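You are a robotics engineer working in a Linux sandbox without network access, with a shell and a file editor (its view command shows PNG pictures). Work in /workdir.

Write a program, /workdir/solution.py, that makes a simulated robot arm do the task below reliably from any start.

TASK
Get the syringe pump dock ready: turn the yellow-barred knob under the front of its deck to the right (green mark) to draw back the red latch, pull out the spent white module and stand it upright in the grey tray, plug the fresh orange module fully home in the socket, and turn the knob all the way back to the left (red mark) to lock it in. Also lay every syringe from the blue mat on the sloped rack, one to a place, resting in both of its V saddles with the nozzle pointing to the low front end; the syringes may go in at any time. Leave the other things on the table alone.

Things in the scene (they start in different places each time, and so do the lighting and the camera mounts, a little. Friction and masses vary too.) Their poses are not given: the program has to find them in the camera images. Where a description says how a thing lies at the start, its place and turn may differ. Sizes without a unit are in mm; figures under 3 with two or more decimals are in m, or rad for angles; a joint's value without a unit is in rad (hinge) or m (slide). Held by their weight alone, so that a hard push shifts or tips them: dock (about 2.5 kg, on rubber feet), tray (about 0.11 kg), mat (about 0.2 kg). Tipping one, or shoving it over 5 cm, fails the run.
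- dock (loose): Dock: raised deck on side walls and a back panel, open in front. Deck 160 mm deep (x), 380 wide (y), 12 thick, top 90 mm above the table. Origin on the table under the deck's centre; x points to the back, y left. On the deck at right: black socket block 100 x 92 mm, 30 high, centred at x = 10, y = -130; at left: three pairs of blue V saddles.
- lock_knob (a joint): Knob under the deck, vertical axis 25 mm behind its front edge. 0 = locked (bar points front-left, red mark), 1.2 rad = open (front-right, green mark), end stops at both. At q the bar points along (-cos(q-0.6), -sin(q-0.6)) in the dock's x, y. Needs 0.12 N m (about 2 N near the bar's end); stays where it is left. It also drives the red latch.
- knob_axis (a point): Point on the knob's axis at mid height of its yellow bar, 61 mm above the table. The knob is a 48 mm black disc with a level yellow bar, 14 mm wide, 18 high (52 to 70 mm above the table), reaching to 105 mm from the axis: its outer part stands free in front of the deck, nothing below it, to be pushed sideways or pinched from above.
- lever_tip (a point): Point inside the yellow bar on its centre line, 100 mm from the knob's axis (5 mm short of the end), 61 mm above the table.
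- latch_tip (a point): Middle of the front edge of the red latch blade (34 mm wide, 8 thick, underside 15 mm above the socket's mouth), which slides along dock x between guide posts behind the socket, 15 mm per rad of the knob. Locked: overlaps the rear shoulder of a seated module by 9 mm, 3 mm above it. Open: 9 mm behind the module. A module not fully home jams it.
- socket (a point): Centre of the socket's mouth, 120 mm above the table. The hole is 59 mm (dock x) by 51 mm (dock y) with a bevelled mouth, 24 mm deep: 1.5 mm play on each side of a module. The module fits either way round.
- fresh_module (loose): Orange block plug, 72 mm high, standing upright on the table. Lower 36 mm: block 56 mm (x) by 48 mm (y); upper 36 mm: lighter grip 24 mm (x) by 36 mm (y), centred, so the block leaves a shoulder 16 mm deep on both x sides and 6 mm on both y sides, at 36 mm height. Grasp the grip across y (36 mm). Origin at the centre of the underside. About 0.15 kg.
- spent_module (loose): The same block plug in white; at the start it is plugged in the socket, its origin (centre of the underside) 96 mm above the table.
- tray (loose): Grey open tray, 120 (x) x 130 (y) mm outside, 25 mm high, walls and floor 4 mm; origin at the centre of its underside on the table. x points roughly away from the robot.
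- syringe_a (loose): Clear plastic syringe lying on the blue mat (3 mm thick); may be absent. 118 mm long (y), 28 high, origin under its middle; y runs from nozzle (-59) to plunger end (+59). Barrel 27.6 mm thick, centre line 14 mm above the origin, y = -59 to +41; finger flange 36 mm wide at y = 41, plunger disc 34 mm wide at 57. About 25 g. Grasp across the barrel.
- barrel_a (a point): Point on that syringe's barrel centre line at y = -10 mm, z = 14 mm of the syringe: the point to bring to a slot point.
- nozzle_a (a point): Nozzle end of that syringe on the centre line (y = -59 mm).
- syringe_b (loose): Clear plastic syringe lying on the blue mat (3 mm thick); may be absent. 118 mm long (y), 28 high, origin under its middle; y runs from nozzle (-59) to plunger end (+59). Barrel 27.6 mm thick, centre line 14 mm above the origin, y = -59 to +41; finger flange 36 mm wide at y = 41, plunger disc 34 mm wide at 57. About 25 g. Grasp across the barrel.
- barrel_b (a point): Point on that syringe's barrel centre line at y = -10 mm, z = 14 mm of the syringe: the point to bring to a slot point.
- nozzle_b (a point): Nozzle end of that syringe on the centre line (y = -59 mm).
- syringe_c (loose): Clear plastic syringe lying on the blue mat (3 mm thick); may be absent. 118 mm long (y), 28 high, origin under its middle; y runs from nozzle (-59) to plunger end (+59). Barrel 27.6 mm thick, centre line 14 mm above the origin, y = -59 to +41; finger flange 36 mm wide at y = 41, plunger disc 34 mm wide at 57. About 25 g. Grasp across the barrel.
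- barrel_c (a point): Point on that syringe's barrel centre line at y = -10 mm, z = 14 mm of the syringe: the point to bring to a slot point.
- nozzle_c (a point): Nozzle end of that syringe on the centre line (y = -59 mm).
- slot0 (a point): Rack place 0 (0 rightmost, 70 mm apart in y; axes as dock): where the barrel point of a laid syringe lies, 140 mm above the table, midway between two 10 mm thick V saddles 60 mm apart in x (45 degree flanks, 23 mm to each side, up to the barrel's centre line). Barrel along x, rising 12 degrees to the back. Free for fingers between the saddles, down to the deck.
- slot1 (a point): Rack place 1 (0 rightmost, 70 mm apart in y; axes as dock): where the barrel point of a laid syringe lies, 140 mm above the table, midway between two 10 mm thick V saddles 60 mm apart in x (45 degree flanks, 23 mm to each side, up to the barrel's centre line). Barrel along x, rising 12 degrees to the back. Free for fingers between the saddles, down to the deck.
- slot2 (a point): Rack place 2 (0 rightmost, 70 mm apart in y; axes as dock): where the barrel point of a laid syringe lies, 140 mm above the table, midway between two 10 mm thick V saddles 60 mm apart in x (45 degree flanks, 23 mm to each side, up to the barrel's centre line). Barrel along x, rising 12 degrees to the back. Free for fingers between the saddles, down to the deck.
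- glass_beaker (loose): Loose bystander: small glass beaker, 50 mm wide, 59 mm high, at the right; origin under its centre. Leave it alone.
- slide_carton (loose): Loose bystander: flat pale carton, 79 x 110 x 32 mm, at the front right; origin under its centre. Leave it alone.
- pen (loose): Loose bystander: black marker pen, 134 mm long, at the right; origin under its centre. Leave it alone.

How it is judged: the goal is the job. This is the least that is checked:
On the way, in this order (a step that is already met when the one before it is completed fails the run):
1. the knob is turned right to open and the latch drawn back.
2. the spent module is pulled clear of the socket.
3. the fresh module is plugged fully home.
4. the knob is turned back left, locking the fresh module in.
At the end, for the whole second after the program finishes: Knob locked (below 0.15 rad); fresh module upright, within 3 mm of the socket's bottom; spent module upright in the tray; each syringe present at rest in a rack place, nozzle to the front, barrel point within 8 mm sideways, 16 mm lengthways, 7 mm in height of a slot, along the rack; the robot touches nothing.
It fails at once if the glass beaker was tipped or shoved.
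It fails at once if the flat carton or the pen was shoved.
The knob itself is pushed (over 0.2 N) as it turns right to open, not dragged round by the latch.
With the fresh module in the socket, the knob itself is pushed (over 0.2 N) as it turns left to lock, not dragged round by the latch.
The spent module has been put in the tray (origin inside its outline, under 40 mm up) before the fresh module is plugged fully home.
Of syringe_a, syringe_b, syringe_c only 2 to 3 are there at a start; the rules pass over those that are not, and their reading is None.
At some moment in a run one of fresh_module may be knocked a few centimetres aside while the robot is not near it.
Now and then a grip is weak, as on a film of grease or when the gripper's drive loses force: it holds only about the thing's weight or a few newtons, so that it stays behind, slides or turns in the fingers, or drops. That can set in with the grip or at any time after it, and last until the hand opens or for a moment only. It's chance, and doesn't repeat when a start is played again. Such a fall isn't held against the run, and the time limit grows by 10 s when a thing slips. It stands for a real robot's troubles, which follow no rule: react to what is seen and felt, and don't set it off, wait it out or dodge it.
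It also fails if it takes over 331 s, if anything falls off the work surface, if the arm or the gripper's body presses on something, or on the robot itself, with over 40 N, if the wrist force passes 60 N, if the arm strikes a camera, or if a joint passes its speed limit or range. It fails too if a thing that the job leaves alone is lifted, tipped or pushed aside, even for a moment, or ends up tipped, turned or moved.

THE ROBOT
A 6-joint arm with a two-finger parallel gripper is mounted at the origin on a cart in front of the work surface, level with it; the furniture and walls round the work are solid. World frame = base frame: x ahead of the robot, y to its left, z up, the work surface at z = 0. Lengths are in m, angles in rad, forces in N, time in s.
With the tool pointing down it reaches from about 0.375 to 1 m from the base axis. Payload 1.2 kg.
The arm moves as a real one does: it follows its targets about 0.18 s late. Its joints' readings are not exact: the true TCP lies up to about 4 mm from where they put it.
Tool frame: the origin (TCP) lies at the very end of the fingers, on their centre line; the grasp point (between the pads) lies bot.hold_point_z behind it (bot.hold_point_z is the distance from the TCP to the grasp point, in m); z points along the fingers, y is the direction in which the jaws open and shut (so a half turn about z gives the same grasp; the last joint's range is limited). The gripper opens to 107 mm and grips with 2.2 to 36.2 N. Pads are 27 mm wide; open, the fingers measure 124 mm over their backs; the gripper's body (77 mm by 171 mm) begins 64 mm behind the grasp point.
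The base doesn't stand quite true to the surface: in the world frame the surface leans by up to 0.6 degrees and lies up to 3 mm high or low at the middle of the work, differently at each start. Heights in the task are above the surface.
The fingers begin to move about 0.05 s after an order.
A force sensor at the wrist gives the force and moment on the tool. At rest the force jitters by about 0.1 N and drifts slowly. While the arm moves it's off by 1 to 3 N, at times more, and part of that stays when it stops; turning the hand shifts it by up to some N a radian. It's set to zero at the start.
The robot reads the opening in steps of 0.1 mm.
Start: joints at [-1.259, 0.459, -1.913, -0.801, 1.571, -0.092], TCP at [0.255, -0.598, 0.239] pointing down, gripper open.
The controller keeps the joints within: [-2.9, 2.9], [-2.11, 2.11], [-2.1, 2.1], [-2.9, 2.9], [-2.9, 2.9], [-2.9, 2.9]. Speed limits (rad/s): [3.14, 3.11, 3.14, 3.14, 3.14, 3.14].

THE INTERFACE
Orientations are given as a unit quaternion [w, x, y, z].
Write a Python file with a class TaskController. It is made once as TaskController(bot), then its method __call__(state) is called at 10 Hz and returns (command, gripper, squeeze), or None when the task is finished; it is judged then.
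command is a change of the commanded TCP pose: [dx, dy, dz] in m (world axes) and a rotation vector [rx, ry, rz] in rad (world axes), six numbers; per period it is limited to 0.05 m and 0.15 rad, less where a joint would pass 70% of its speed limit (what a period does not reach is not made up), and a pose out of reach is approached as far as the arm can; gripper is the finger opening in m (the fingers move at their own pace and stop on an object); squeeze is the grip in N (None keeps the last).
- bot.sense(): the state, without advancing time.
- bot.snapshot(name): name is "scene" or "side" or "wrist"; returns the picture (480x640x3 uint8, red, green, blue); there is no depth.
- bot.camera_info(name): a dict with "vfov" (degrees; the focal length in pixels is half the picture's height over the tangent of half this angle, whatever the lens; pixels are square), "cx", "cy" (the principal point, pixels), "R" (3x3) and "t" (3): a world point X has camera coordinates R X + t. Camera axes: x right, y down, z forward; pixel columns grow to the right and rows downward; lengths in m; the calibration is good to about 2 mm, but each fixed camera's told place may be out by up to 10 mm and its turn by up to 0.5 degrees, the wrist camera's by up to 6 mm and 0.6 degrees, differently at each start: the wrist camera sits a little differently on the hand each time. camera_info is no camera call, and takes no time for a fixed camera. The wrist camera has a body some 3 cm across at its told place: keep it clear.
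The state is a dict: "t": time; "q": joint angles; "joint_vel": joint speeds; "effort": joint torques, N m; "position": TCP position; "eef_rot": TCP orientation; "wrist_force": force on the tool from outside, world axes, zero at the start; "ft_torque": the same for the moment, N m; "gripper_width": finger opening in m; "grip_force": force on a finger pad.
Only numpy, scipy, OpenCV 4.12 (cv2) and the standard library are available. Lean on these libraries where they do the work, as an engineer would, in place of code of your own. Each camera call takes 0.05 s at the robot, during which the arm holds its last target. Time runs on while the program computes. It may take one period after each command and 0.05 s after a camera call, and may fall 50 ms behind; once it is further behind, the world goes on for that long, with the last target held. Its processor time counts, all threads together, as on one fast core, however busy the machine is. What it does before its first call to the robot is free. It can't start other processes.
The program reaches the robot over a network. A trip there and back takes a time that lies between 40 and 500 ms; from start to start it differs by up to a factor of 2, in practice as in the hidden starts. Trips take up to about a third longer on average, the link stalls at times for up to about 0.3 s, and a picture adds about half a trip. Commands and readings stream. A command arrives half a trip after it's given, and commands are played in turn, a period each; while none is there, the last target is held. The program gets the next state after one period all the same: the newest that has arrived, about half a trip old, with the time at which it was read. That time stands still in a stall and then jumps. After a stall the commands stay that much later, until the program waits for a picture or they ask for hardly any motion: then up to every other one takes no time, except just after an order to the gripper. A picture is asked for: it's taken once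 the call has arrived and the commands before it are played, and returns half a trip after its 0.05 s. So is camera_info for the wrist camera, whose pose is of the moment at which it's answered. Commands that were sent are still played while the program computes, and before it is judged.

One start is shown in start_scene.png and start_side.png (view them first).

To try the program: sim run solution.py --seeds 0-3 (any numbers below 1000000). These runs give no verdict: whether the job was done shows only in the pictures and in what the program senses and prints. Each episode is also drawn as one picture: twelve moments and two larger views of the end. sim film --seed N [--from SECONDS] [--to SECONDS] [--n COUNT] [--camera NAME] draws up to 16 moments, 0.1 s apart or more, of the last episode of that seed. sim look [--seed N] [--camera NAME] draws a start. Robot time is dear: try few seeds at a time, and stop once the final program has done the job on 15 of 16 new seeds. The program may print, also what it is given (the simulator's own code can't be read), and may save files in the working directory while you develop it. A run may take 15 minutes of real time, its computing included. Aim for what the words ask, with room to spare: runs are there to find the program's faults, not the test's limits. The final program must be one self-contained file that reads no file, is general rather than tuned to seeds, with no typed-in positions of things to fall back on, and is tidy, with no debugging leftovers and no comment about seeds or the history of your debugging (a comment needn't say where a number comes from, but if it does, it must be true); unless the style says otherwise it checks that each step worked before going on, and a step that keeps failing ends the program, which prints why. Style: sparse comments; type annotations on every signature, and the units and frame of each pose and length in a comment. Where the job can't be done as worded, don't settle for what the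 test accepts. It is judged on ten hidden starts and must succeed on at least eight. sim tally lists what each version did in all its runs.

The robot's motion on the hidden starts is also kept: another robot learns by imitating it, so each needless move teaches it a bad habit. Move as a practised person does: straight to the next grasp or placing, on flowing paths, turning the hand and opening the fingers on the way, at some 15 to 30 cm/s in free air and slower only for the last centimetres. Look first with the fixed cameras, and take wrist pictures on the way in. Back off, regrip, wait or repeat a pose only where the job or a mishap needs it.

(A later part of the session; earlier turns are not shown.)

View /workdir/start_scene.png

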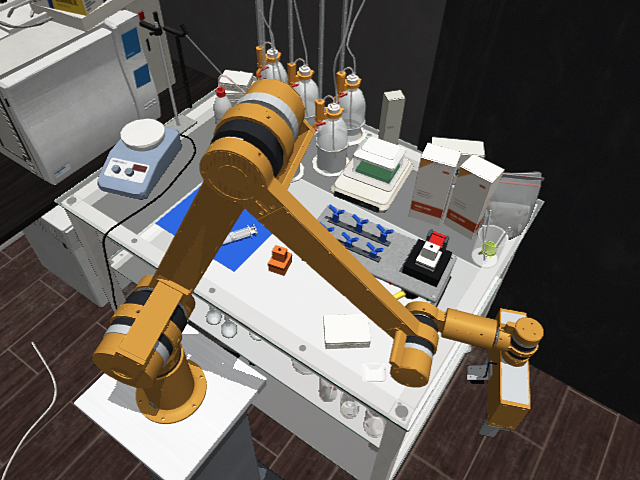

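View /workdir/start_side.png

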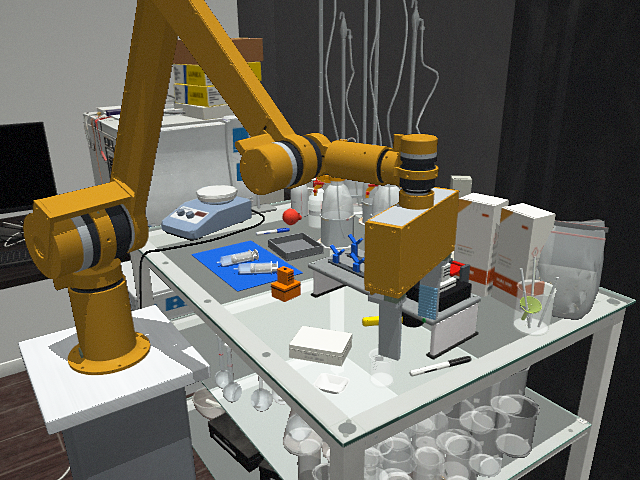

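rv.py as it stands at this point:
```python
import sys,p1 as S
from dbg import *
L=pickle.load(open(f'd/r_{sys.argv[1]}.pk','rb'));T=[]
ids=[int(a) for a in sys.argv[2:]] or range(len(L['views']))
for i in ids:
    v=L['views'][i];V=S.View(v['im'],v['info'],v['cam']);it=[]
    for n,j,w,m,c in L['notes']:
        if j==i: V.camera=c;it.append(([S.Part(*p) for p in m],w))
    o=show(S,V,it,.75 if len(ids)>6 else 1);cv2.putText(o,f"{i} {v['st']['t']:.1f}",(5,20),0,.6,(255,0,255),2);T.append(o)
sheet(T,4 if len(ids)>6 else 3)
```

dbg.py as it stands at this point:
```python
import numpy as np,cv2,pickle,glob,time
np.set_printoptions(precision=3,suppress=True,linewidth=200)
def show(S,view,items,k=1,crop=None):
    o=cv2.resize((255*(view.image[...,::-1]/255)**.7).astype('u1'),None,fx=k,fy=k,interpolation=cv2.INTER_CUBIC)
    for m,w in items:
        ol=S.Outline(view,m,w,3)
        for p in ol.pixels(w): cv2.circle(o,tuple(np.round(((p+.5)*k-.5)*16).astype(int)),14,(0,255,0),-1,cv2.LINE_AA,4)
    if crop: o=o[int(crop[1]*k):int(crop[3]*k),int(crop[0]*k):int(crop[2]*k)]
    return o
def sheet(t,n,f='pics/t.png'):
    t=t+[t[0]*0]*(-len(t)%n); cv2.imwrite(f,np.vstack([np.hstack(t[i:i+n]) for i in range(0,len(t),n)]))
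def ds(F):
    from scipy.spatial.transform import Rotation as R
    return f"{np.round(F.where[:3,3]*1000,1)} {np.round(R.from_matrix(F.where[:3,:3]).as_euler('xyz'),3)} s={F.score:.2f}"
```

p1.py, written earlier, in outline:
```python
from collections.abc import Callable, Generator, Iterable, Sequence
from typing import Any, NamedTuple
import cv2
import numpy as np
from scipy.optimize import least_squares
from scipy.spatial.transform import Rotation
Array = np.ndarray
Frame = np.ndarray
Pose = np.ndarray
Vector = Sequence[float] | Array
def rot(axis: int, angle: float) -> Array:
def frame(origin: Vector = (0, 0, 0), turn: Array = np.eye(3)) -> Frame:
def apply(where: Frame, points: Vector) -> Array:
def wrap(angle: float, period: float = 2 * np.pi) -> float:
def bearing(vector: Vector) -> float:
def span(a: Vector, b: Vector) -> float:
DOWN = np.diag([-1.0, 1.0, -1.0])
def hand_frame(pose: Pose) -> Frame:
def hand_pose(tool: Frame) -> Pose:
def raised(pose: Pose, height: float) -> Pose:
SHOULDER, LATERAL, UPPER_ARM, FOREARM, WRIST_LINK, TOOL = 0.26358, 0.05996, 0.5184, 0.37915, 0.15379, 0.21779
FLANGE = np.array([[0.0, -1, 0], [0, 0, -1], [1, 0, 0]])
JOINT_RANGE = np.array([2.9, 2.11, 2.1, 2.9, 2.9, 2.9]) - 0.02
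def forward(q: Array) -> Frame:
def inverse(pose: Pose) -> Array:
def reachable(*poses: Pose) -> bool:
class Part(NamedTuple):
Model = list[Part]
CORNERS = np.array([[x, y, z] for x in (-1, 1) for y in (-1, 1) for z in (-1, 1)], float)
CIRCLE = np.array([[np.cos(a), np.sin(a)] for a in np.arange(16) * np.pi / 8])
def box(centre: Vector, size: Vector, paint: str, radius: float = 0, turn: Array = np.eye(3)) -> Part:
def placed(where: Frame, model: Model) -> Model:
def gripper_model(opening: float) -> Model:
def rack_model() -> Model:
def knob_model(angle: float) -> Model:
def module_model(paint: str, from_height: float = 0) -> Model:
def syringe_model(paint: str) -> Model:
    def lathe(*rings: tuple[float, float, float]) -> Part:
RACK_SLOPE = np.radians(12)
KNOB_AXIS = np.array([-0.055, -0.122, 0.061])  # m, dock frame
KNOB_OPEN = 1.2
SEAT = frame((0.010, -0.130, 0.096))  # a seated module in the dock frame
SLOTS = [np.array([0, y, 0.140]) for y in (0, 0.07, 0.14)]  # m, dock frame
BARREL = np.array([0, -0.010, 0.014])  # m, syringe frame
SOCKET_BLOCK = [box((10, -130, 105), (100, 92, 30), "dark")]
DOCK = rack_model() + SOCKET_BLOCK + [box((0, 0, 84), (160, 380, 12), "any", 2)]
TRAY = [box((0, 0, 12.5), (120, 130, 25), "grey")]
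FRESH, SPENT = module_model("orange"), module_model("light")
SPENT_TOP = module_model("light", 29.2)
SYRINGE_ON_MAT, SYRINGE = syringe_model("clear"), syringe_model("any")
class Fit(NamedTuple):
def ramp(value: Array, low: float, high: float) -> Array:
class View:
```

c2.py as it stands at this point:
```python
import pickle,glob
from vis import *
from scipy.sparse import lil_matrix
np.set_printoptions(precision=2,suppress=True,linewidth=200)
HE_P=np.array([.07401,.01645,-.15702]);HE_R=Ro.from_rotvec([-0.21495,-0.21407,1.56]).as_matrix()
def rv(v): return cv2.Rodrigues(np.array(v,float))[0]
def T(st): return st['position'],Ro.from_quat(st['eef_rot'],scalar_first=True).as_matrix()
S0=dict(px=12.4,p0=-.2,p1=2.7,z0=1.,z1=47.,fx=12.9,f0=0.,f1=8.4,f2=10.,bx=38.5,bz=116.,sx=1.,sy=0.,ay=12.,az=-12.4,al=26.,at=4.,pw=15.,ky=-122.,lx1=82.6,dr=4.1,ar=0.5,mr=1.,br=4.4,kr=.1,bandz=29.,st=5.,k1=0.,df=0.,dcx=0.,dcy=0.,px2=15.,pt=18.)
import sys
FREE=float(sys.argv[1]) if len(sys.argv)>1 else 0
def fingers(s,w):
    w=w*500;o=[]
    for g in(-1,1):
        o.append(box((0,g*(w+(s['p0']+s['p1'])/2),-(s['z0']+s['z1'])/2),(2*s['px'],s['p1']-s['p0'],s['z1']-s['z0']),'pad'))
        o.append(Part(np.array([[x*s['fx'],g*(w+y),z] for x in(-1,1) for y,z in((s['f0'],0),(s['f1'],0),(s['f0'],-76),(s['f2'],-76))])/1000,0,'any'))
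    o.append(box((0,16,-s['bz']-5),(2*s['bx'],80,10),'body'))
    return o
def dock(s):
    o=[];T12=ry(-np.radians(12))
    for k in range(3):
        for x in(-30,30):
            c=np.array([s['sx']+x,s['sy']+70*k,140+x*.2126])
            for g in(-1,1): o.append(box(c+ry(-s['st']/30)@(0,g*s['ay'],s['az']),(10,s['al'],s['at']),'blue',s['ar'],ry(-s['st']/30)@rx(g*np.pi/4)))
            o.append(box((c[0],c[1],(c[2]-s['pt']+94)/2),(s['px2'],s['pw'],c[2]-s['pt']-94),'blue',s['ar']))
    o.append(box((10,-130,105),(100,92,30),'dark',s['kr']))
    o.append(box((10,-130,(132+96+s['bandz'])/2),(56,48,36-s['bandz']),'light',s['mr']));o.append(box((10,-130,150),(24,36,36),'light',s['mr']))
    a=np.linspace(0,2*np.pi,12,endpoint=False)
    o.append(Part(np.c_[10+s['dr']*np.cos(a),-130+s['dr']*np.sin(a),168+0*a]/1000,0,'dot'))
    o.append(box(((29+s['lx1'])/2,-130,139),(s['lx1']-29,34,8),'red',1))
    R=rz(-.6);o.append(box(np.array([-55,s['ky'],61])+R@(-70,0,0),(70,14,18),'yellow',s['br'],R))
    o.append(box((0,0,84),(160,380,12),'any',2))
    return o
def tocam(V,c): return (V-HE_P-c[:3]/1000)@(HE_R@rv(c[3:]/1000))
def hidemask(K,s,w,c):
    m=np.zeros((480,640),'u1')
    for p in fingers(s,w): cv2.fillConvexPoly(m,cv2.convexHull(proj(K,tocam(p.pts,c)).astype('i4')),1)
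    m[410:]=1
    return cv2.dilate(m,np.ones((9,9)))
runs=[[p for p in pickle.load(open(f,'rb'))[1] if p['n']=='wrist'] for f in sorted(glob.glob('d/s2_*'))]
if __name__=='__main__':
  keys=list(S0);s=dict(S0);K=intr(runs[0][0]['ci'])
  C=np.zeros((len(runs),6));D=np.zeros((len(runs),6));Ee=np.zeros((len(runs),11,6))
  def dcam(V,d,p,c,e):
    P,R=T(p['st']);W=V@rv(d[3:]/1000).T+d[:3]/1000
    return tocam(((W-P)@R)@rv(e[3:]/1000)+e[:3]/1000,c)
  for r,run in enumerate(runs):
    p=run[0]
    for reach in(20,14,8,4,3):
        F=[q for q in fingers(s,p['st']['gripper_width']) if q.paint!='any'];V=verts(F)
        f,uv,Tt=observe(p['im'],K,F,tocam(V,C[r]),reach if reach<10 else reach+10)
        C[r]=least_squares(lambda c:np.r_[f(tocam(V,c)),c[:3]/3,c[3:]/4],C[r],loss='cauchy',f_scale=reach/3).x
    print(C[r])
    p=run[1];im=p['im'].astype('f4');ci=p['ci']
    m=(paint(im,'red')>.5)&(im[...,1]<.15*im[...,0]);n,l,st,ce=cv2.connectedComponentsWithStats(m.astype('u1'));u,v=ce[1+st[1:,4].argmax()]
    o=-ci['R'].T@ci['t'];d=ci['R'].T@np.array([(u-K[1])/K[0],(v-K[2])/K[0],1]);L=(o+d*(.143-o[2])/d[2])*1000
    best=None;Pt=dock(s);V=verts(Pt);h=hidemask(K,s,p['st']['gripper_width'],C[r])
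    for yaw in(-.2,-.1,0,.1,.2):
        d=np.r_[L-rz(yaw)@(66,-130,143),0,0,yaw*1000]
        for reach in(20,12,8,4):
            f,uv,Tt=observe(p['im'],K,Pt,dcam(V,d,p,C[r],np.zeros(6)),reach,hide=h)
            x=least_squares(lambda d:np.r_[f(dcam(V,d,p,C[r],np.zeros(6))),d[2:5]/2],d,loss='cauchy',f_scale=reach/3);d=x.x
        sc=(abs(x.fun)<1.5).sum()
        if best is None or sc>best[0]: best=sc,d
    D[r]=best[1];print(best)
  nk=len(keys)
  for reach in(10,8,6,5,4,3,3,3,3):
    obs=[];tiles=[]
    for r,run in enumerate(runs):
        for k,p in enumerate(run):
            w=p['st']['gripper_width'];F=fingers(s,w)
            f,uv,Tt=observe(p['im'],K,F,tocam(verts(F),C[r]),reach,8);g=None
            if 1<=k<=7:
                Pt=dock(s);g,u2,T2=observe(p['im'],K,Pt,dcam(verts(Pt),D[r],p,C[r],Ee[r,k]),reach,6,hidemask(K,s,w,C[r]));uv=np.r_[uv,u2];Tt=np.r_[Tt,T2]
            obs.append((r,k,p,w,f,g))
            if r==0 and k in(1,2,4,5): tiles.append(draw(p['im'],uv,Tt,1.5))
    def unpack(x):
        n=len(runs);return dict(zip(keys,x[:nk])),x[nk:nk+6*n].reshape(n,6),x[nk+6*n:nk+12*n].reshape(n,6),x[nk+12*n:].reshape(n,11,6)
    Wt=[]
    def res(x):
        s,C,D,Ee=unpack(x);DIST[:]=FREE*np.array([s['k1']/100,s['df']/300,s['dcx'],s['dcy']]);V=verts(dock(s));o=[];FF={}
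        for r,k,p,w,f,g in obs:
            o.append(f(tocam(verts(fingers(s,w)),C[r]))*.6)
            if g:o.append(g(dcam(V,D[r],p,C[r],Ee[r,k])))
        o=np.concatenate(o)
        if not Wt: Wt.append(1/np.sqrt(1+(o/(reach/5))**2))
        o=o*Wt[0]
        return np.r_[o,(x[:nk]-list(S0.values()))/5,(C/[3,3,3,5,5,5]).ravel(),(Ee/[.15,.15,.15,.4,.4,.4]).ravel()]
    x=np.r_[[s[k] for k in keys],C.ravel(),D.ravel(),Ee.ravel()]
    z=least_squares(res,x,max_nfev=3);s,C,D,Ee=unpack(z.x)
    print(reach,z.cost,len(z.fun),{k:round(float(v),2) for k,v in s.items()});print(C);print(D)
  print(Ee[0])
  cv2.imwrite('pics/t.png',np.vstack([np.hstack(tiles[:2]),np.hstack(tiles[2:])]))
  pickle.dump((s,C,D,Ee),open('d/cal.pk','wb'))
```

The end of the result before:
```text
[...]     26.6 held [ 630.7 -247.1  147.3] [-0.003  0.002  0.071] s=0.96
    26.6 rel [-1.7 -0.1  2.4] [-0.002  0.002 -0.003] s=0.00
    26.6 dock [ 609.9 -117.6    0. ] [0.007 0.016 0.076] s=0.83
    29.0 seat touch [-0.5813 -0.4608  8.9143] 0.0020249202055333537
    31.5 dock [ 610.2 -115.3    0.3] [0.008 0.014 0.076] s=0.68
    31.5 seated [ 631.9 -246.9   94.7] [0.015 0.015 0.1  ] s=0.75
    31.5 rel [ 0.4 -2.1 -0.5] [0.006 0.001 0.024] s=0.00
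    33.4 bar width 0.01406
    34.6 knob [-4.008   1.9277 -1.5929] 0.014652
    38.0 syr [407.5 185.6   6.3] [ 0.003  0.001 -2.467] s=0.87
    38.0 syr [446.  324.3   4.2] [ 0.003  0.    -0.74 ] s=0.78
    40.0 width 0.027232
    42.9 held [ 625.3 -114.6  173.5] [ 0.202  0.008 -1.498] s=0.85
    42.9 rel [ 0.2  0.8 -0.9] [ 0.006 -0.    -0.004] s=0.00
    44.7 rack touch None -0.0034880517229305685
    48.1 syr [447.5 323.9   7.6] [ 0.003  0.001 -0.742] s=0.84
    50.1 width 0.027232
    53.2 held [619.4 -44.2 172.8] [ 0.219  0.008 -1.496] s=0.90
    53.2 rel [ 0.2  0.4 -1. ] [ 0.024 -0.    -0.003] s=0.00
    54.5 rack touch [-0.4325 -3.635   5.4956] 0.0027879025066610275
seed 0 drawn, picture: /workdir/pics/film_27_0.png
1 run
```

```bash
cd /workdir; python3 rv.py 7519
```

View /workdir/pics/t.png

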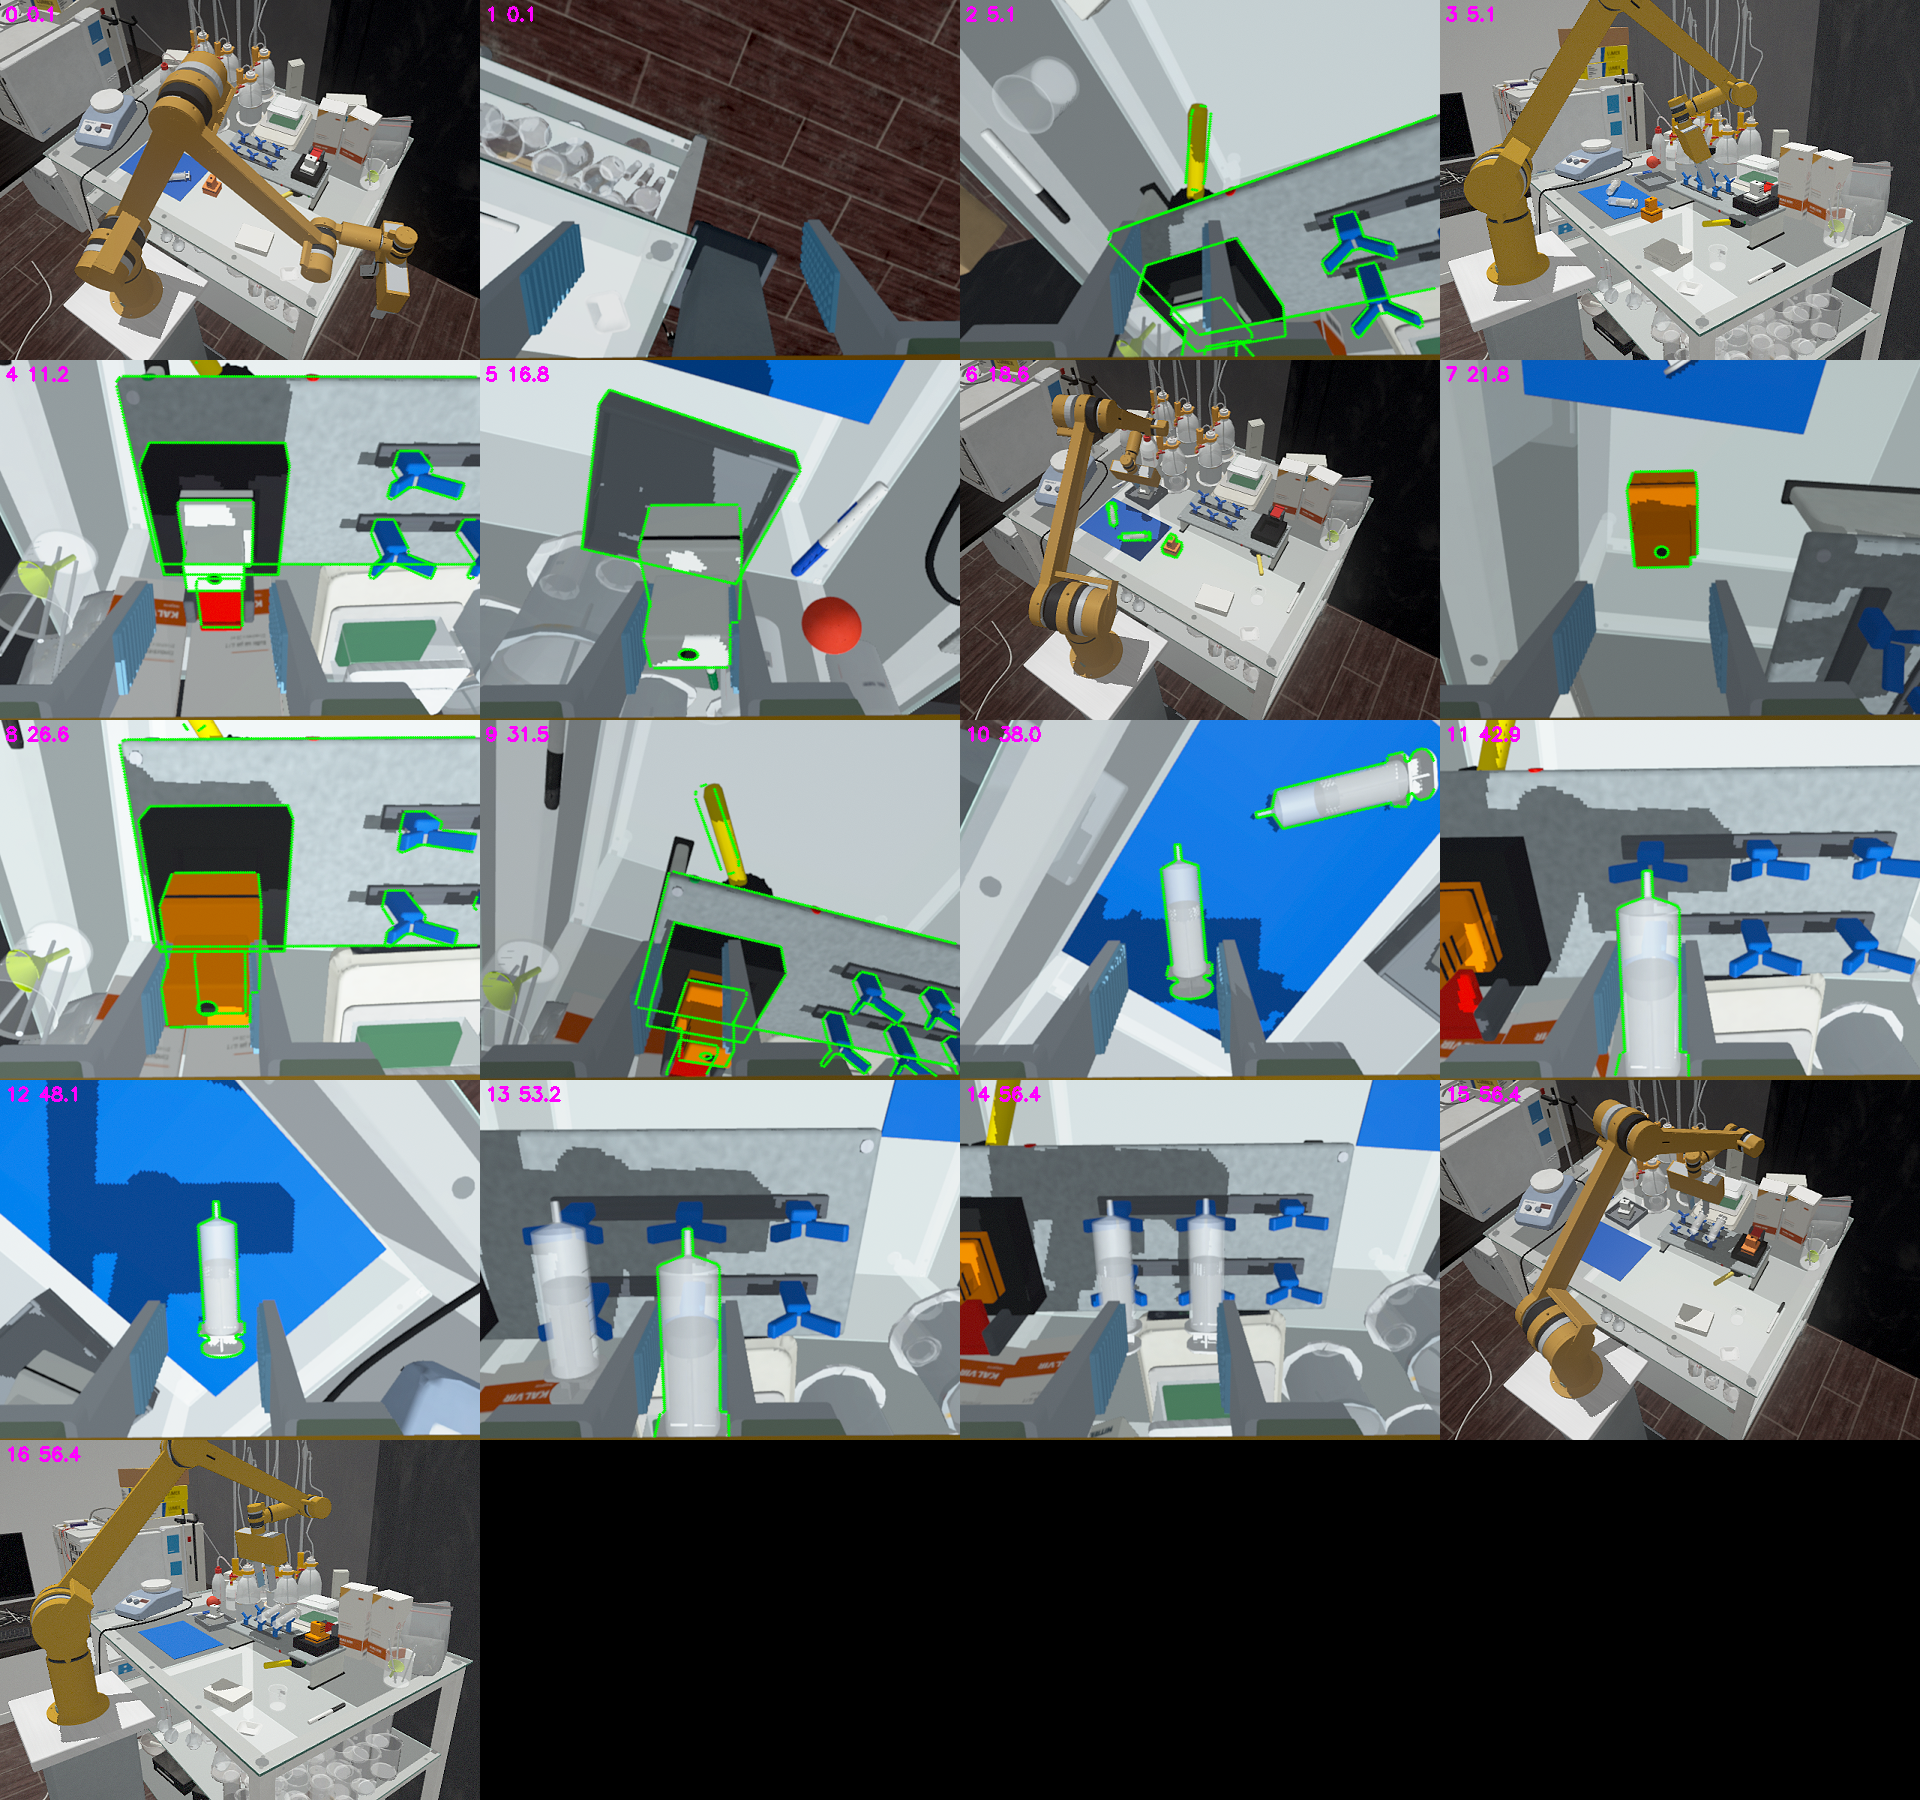

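```bash
cd /workdir; cat > tr.py <<'E'
import sys,p1 as S
from dbg import *
L=pickle.load(open(f'd/r_{sys.argv[1]}.pk','rb'))
for a,b in zip(sys.argv[2::2],sys.argv[3::2]):
  for st,T,o in L['log']:
    if float(a)<=st['t']<=float(b): print(f"{st['t']:.2f}",np.round(T[:3,3]*1000,1),np.round((st['position']-T[:3,3])*1000,1),np.round(st['wrist_force'],1),f"w={st['gripper_width']*1000:.1f} g={st['grip_force']:.1f} o={o*1000:.0f}")
  print()
E
python3 tr.py 7519 6.6 9.4 28.3 29.6 33.2 35.2 54 55.2
```

```text
6.62 [ 494.6 -201.9   61.2] [-0.2  0.5 26.4] [-0.2 -0.5  0. ] w=30.0 g=0.0 o=30
6.72 [ 494.6 -201.9   60.6] [ 0.5  0.3 17.7] [ 0.5 -0.9  0.3] w=30.0 g=0.0 o=30
6.83 [ 494.6 -201.9   60.6] [ 0.5  0.4 11. ] [ 0.5 -0.9  0.1] w=30.0 g=0.0 o=0
6.92 [ 494.6 -201.9   60.6] [0.4 0.5 6.4] [-0.5 -0.7  0.5] w=30.0 g=0.0 o=0
7.03 [ 494.6 -201.9   60.6] [0.3 0.6 2.9] [ 0.1 -1.  -0.2] w=30.0 g=0.0 o=0
7.12 [ 494.6 -201.9   60.6] [0.2 0.6 1.5] [-0.1 -0.5  0.3] w=21.5 g=0.0 o=0
7.22 [ 494.6 -201.9   60.6] [0.  0.6 1.2] [-0.4 -0.6  3.6] w=14.2 g=6.0 o=0
7.31 [ 494.1 -203.    60.6] [0.6 1.7 1.2] [-0.9 -0.3  4. ] w=14.2 g=6.0 o=0
7.42 [ 492.6 -206.5   60.6] [2.  5.1 1. ] [-1.1 -0.4  6. ] w=14.2 g=6.0 o=0
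7.51 [ 490.5 -212.3   60.6] [ 4.2 11.   1. ] [-1.  -0.4  6.2] w=14.2 g=6.0 o=0
7.62 [ 488.  -220.6   60.7] [ 6.7 19.3  1. ] [-0.8  0.4  6.1] w=14.2 g=5.9 o=0
7.72 [ 486.  -230.3   60.6] [ 8.7 28.7  0.9] [0.1 2.1 7. ] w=14.1 g=6.0 o=0
7.82 [ 485.1 -240.1   60.6] [ 8.3 36.2  0.9] [-1.3  2.4  7.7] w=13.9 g=6.0 o=0
7.91 [ 485.5 -249.9   60.5] [ 6. 42.  1.] [-1.6  2.7  7. ] w=13.9 g=6.0 o=0
8.02 [ 487.2 -259.6   60.4] [ 1.6 44.5  1.1] [-2.9  1.8  4.8] w=13.9 g=6.0 o=0
8.12 [ 490.  -269.1   60.3] [-3.6 44.6  1.2] [-3.8  2.9  5.2] w=13.9 g=6.0 o=0
8.22 [ 493.3 -277.2   60.2] [-8.2 43.4  1.3] [-3.8  3.2  5.3] w=13.9 g=6.0 o=0
8.32 [ 496.3 -283.4   60. ] [-11.4  40.6   1.4] [-3.7  2.1  4.9] w=13.9 g=6.0 o=0
8.41 [ 498.8 -287.6   60. ] [-13.   35.8   1.4] [-3.8  2.   5.3] w=13.9 g=6.0 o=0
8.52 [ 500.5 -290.1   59.9] [-12.3  27.9   1.4] [-4.   2.6  6.1] w=13.9 g=6.0 o=0
8.62 [ 501.7 -291.6   59.8] [-10.2  20.3   1.3] [-2.2  1.2  7. ] w=14.1 g=6.0 o=0
8.72 [ 501.7 -291.6   59.8] [-7.3 14.2  1.2] [-0.6  2.4  9.5] w=14.1 g=6.0 o=28
8.82 [ 501.7 -291.6   59.8] [-4.2  8.9  1.2] [0.1 3.4 7.7] w=14.1 g=6.0 o=28
8.92 [ 501.7 -291.6   59.8] [-2.2  5.9  1.2] [0.3 3.2 9. ] w=13.9 g=6.0 o=28
9.02 [ 501.7 -291.6   61.3] [-0.7  2.4 -1.7] [ 0.1 -0.6 -0.2] w=21.0 g=0.0 o=28
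9.12 [ 501.7 -291.6   65.8] [-0.5  1.3 -6.6] [ 0.1 -0.5  0.1] w=27.1 g=0.0 o=28
9.22 [ 501.7 -291.6   74.3] [ -0.2   0.8 -14.6] [ 0.1 -0.4  0. ] w=28.0 g=0.0 o=28
9.32 [ 501.7 -291.6   88.8] [ -0.1   0.7 -28.7] [ 0.4 -0.1  0.2] w=28.0 g=0.0 o=28

28.37 [ 633.8 -247.2  139.1] [ 0.  -0.3 15.1] [ 0.2 -0.4 -1.2] w=36.0 g=20.0 o=0
28.42 [ 633.8 -247.2  137. ] [ 0.  -0.3 15.9] [-0.1 -0.5 -1.2] w=36.0 g=20.0 o=0
28.42 [ 633.8 -247.2  135.6] [ 0.  -0.3 17.3] [-0.1 -0.5 -1.2] w=36.0 g=20.0 o=0
28.42 [ 633.8 -247.2  134.7] [ 0.  -0.3 18.2] [-0.1 -0.5 -1.2] w=36.0 g=20.0 o=0
28.77 [ 633.8 -247.2  134.5] [-0.  -0.3  9.6] [ 0.1 -0.6 -1.4] w=36.0 g=20.0 o=0
28.87 [ 633.8 -247.2  134.5] [-0.  -0.3  7.5] [-0.1 -0.4 -1.4] w=36.0 g=20.0 o=0
28.96 [ 633.8 -247.2  134.5] [-0.1 -0.3  6. ] [-0.5 -1.1  7.2] w=36.0 g=20.0 o=56
29.07 [ 633.8 -247.2  134.5] [-0.1 -0.3  6. ] [-2.4 -0.5 11.9] w=36.0 g=20.0 o=56
29.17 [ 633.8 -247.2  134.5] [-0.1 -0.4  5.9] [-3.5 -0.4 16.9] w=36.0 g=20.0 o=56
29.27 [ 633.8 -247.2  134.5] [-0.1 -0.4  5.8] [-4.4 -0.1 20.5] w=36.0 g=20.0 o=56
29.37 [ 633.8 -247.2  134.5] [ 0.9 -1.   3.1] [ 0.5 -1.   0.3] w=41.7 g=0.0 o=56
29.47 [ 633.8 -247.2  136. ] [-0.  -0.5 -1.6] [ 0.4 -0.3  0. ] w=53.9 g=0.0 o=56
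29.57 [ 633.8 -247.2  140.5] [-0.2 -0.4 -6.9] [ 0.1 -0.5  0.2] w=55.8 g=0.0 o=56

33.29 [ 503.  -291.6   56.7] [-0.8  0.3  0.6] [-0.8  1.4  4. ] w=14.1 g=6.0 o=0
33.39 [ 502.3 -290.6   56.7] [-0.1 -0.9  0.6] [-1.1  1.9  4.4] w=14.1 g=6.0 o=0
33.50 [ 500.3 -287.4   56.8] [ 2.  -4.1  0.5] [-1.5  2.4  4.8] w=14.1 g=6.0 o=0
33.59 [ 497.3 -281.9   56.9] [ 5.  -9.6  0.4] [-2.   2.8  6. ] w=14.1 g=6.0 o=0
33.70 [ 493.6 -274.1   57. ] [  8.8 -17.4   0.1] [-1.9  1.8  9.1] w=14.1 g=6.0 o=0
33.78 [ 490.1 -264.9   57.1] [ 12.2 -26.5  -0.3] [-0.1 -0.8 11.1] w=14.4 g=6.1 o=0
33.89 [ 487.7 -255.4   57.2] [ 13.  -34.1  -0.5] [-0.8 -1.9 12.2] w=14.5 g=6.1 o=0
34.00 [ 486.6 -245.6   57.3] [ 11.1 -39.4  -0.7] [-2.1 -2.6 12.5] w=14.7 g=6.1 o=0
34.10 [ 486.7 -235.7   57.3] [  7.3 -43.   -0.8] [-4.1 -3.  11.2] w=14.7 g=6.1 o=0
34.20 [ 488.1 -226.    57.4] [  2.2 -44.6  -0.7] [-5.7 -3.2  8. ] w=14.8 g=6.1 o=0
34.29 [ 490.1 -217.4   57.4] [ -2.6 -44.8  -0.6] [-7.4 -2.6  7.6] w=14.8 g=6.1 o=0
34.40 [ 492.1 -210.8   57.4] [ -6.8 -40.7  -0.6] [-8.8 -2.1  7. ] w=14.8 g=6.1 o=0
34.50 [ 493.9 -206.3   57.4] [ -9.4 -35.1  -0.5] [-8.7 -0.7  7.2] w=14.7 g=6.0 o=0
34.59 [ 493.9 -206.3   57.4] [ -8.9 -25.9  -0.4] [-9.7 -0.7  6.4] w=14.7 g=6.0 o=28
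34.69 [ 493.9 -206.3   57.4] [ -7.3 -16.5  -0.4] [-8.7  0.7  6.8] w=14.5 g=6.0 o=28
34.79 [ 493.9 -206.3   57.4] [-5.2 -8.8 -0.4] [-6.7  2.1  6.7] w=14.4 g=6.0 o=28
34.89 [ 493.9 -206.3   58.9] [-0.9 -4.5 -2.5] [0.1 0.6 0.2] w=22.5 g=0.0 o=28
34.99 [ 493.9 -206.3   63.4] [ 0.2 -2.4 -7.1] [ 0.4 -2.2  0.3] w=27.4 g=0.6 o=28
35.09 [ 493.9 -206.3   71.9] [  0.3  -1.8 -15.5] [ 1.1 -2.5 -0.2] w=28.0 g=0.6 o=28
35.19 [ 493.9 -206.3   86.4] [  0.   -1.5 -29.7] [ 0.3 -2.2 -0.8] w=28.0 g=0.6 o=28

54.00 [608.6 -46.3 135.2] [-0.1 -0.  20.4] [-0.  -0.3 -0.2] w=27.2 g=12.0 o=0
54.09 [608.6 -46.3 133.2] [-0.1 -0.2 16.2] [ 1.  -0.8  0.1] w=27.2 g=12.0 o=0
54.19 [608.6 -46.3 131.4] [-0.1 -0.4 12.4] [-0.  -0.6  0.2] w=27.2 g=12.0 o=0
54.30 [608.6 -46.3 130.1] [-0.  -0.5  9.2] [ 0.5 -0.4  0.1] w=27.2 g=12.0 o=0
54.39 [608.6 -46.3 129.4] [ 0.  -0.5  7.3] [ 0.5 -0.3  0.2] w=27.2 g=12.0 o=0
54.49 [608.6 -46.3 129.4] [-0.  -1.1  5.5] [-0.3 -3.9  5.5] w=27.2 g=12.0 o=44
54.59 [608.6 -46.3 129.4] [ 0.1 -2.   4.5] [-0.7 -6.   9. ] w=27.2 g=12.0 o=44
54.69 [608.6 -46.3 129.4] [ 0.2 -2.4  4. ] [-0.8 -5.5 14.7] w=27.2 g=12.0 o=44
54.79 [608.6 -46.3 129.4] [ 0.6 -1.5  1.7] [ 0.4 -0.6 -0.1] w=35.7 g=0.0 o=44
54.89 [608.6 -46.3 130.9] [-0.1 -1.  -1.7] [ 0.3 -0.5  0.1] w=42.9 g=0.0 o=44
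55.00 [608.6 -46.3 135.4] [-0.1 -0.7 -6.5] [ 0.  -0.3  0.2] w=44.0 g=0.0 o=44
55.10 [608.2 -46.7 143.8] [  0.3  -0.1 -14.9] [ 0.1 -0.4 -0. ] w=44.0 g=0.0 o=44
55.20 [606.7 -48.5 157.8] [  1.8   1.7 -29. ] [ 0.2 -0.4  0.1] w=44.0 g=0.0 o=44
```

```bash
cd /workdir; python3 - <<'E'
s=open('c2.py').read()
import re
s=re.sub(r"S0=dict\(.*?pt=18.\)","S0=dict(px=12.4,p0=-.15,p1=2.78,z0=.8,z1=46.7,fx=12.9,f0=0.,f1=8.47,f2=10.27,bx=29.2,bz=104.5,sx=.9,sy=0.2,ay=12.,az=-12.3,al=27.,at=3.5,pw=15.,ky=-122.,lx1=82.5,dr=4.1,ar=0.6,mr=1.1,br=4.4,kr=.1,bandz=29.2,st=4.8,k1=0.,df=0.,dcx=0.,dcy=0.,px2=15.3,pt=17.5,cz=76.,cy=44.,gz=85.,gy=10.,gx=13.,mx=56.,my=48.,hx=24.,hy=36.,mh=72.,kq=0.,b0=0.,mz=36.)",s,flags=re.S)
s=s.replace("    o.append(box((0,16,","        o.append(box((0,g*(w+(s['cy']+12)/2),-s['cz']-20),(2*s['fx'],s['cy']-12,40),'any'))\n        o.append(box((0,g*(w+(s['cy']+s['gy'])/2),-s['gz']-20),(2*s['gx'],s['cy']-s['gy'],40),'any'))\n    o.append(box((0,16,")
s=s.replace("(56,48,36-s['bandz'])","(s['mx'],s['my'],36-s['bandz'])").replace("(24,36,36),'light'","(s['hx'],s['hy'],36),'light'").replace("R=rz(-.6)","R=rz(-.6+s['kq']/100)")
s=s.replace("def tocam","""def fresh(s):
    a=np.linspace(0,2*np.pi,12,endpoint=False)
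    return [box((0,0,(s['mz']+s['b0'])/2),(s['mx'],s['my'],s['mz']-s['b0']),'orange',s['mr']),box((0,0,(36+s['mh'])/2),(s['hx'],s['hy'],s['mh']-36),'orange',s['mr']),Part(np.c_[s['dr']*np.cos(a),s['dr']*np.sin(a),s['mh']+0*a]/1000,0,'dot')]
def tocam""")
s=s.replace("  nk=len(keys)","""  nk=len(keys)
  import p1
  M=np.zeros((len(runs),3))
  def mod(s,m): return verts(fresh(s))@rz(m[2]/1000).T+np.r_[m[:2]/1000,0]
  for r,run in enumerate(runs):
    p=run[8];v=p1.View(p['im'],p['ci']);F=p1.find_upright([v],p1.FRESH,p1.grid((.45,-.02,0),.1,.004),.003)
    w=(F.where[:3,3]*1000-D[r,:3])@rv(D[r,3:]/1000);M[r]=w[0],w[1],p1.bearing(F.where[:3,0])*1000-D[r,5];print(F.score,M[r])""")
s=s.replace("obs.append((r,k,p,w,f,g))","""h=None
            if 1<=k<=8:
                Vm=dcam(mod(s,M[r]),D[r],p,C[r],Ee[r,k]);u=proj(K,Vm)
                if ((u>0)&(u<(640,400))).all(1).mean()>.6:
                    h,u2,T2=observe(p['im'],K,fresh(s),Vm,reach,3,hidemask(K,s,w,C[r]));uv=np.r_[uv,u2];Tt=np.r_[Tt,T2]
            obs.append((r,k,p,w,f,g,h))""")
s=s.replace("for r,k,p,w,f,g in obs:","for r,k,p,w,f,g,h in obs:\n            if h:o.append(h(dcam(mod(s,x[-9:].reshape(3,3)[r]),D[r],p,C[r],Ee[r,k])))")
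s=s.replace("x[nk+12*n:].reshape","x[nk+12*n:-9].reshape").replace("Ee.ravel()]\n","Ee.ravel(),M.ravel()]\n").replace("s,C,D,Ee=unpack(z.x)","s,C,D,Ee=unpack(z.x);M=z.x[-9:].reshape(3,3)")
s=s.replace("(1,2,4,5)","(1,4,8,9)").replace("(10,8,6,5,4,3,3,3,3)","(10,8,6,4,3,3,3)")
open('c3.py','w').write(s)
E
export OMP_NUM_THREADS=1 OPENBLAS_NUM_THREADS=1; python3 c3.py 1 >o1 & python3 c3.py 0 > o0; wait; tail -18 o0 | head -7; tail -18 o1|head -7
```

View /workdir/pics/t.png

```text
3 1329.948283954524 19522 {'px': 12.42, 'p0': -0.09, 'p1': 2.86, 'z0': 0.81, 'z1': 46.64, 'fx': 12.9, 'f0': 0.1, 'f1': 8.54, 'f2': 10.45, 'bx': 31.01, 'bz': 106.56, 'sx': 0.91, 'sy': 0.23, 'ay': 12.06, 'az': -12.34, 'al': 26.91, 'at': 3.51, 'pw': 14.78, 'ky': -120.65, 'lx1': 82.34, 'dr': 4.09, 'ar': 0.67, 'mr': 1.3, 'br': 4.43, 'kr': -0.13, 'bandz': 28.88, 'st': 4.85, 'k1': -0.0, 'df': -0.0, 'dcx': 0.0, 'dcy': -0.0, 'px2': 15.27, 'pt': 17.39, 'cz': 77.78, 'cy': 43.41, 'gz': 91.83, 'gy': 5.03, 'gx': 19.79, 'mx': 55.93, 'my': 47.73, 'hx': 23.51, 'hy': 35.8, 'mh': 72.07, 'kq': 2.49, 'b0': 0.93, 'mz': 35.36}
[[-0.98  0.62  1.88  7.47  1.52  5.43]
 [-3.6  -0.51 -1.8  -0.62 -1.63 -2.55]
 [-1.27  1.36 -4.13  4.63 -2.38  8.2 ]]
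[[ 560.45 -128.68   -3.69    0.53   -6.66   28.3 ]
 [ 563.07 -122.87   -3.72    3.96    3.3  -131.48]
 [ 572.67 -182.67    0.86   -4.33   11.81   99.77]]
3 1257.2713936438386 19510 {'px': 12.39, 'p0': -0.13, 'p1': 2.79, 'z0': 0.91, 'z1': 46.19, 'fx': 12.91, 'f0': 0.07, 'f1': 8.46, 'f2': 10.29, 'bx': 30.3, 'bz': 104.41, 'sx': 0.93, 'sy': 0.2, 'ay': 12.01, 'az': -12.65, 'al': 26.69, 'at': 4.1, 'pw': 14.82, 'ky': -120.6, 'lx1': 82.16, 'dr': 4.09, 'ar': 0.75, 'mr': 1.39, 'br': 4.44, 'kr': -0.19, 'bandz': 28.86, 'st': 4.72, 'k1': 0.46, 'df': -3.86, 'dcx': -2.95, 'dcy': -2.33, 'px2': 15.39, 'pt': 17.67, 'cz': 76.93, 'cy': 42.87, 'gz': 90.83, 'gy': 5.12, 'gx': 19.86, 'mx': 55.86, 'my': 47.64, 'hx': 23.4, 'hy': 35.59, 'mh': 71.85, 'kq': 2.62, 'b0': 1.14, 'mz': 35.24}
[[-1.31  0.41  4.19  9.96 -3.22  6.87]
 [-3.92 -0.63  0.5   1.7  -6.85 -0.93]
 [-1.58  1.22 -1.79  6.93 -7.57  9.66]]
[[ 560.32 -128.37   -2.43    2.1    -6.05   27.08]
 [ 563.09 -122.54   -2.49    5.35    2.99 -132.86]
 [ 572.53 -182.45    2.17   -3.08   11.66   98.41]]
```

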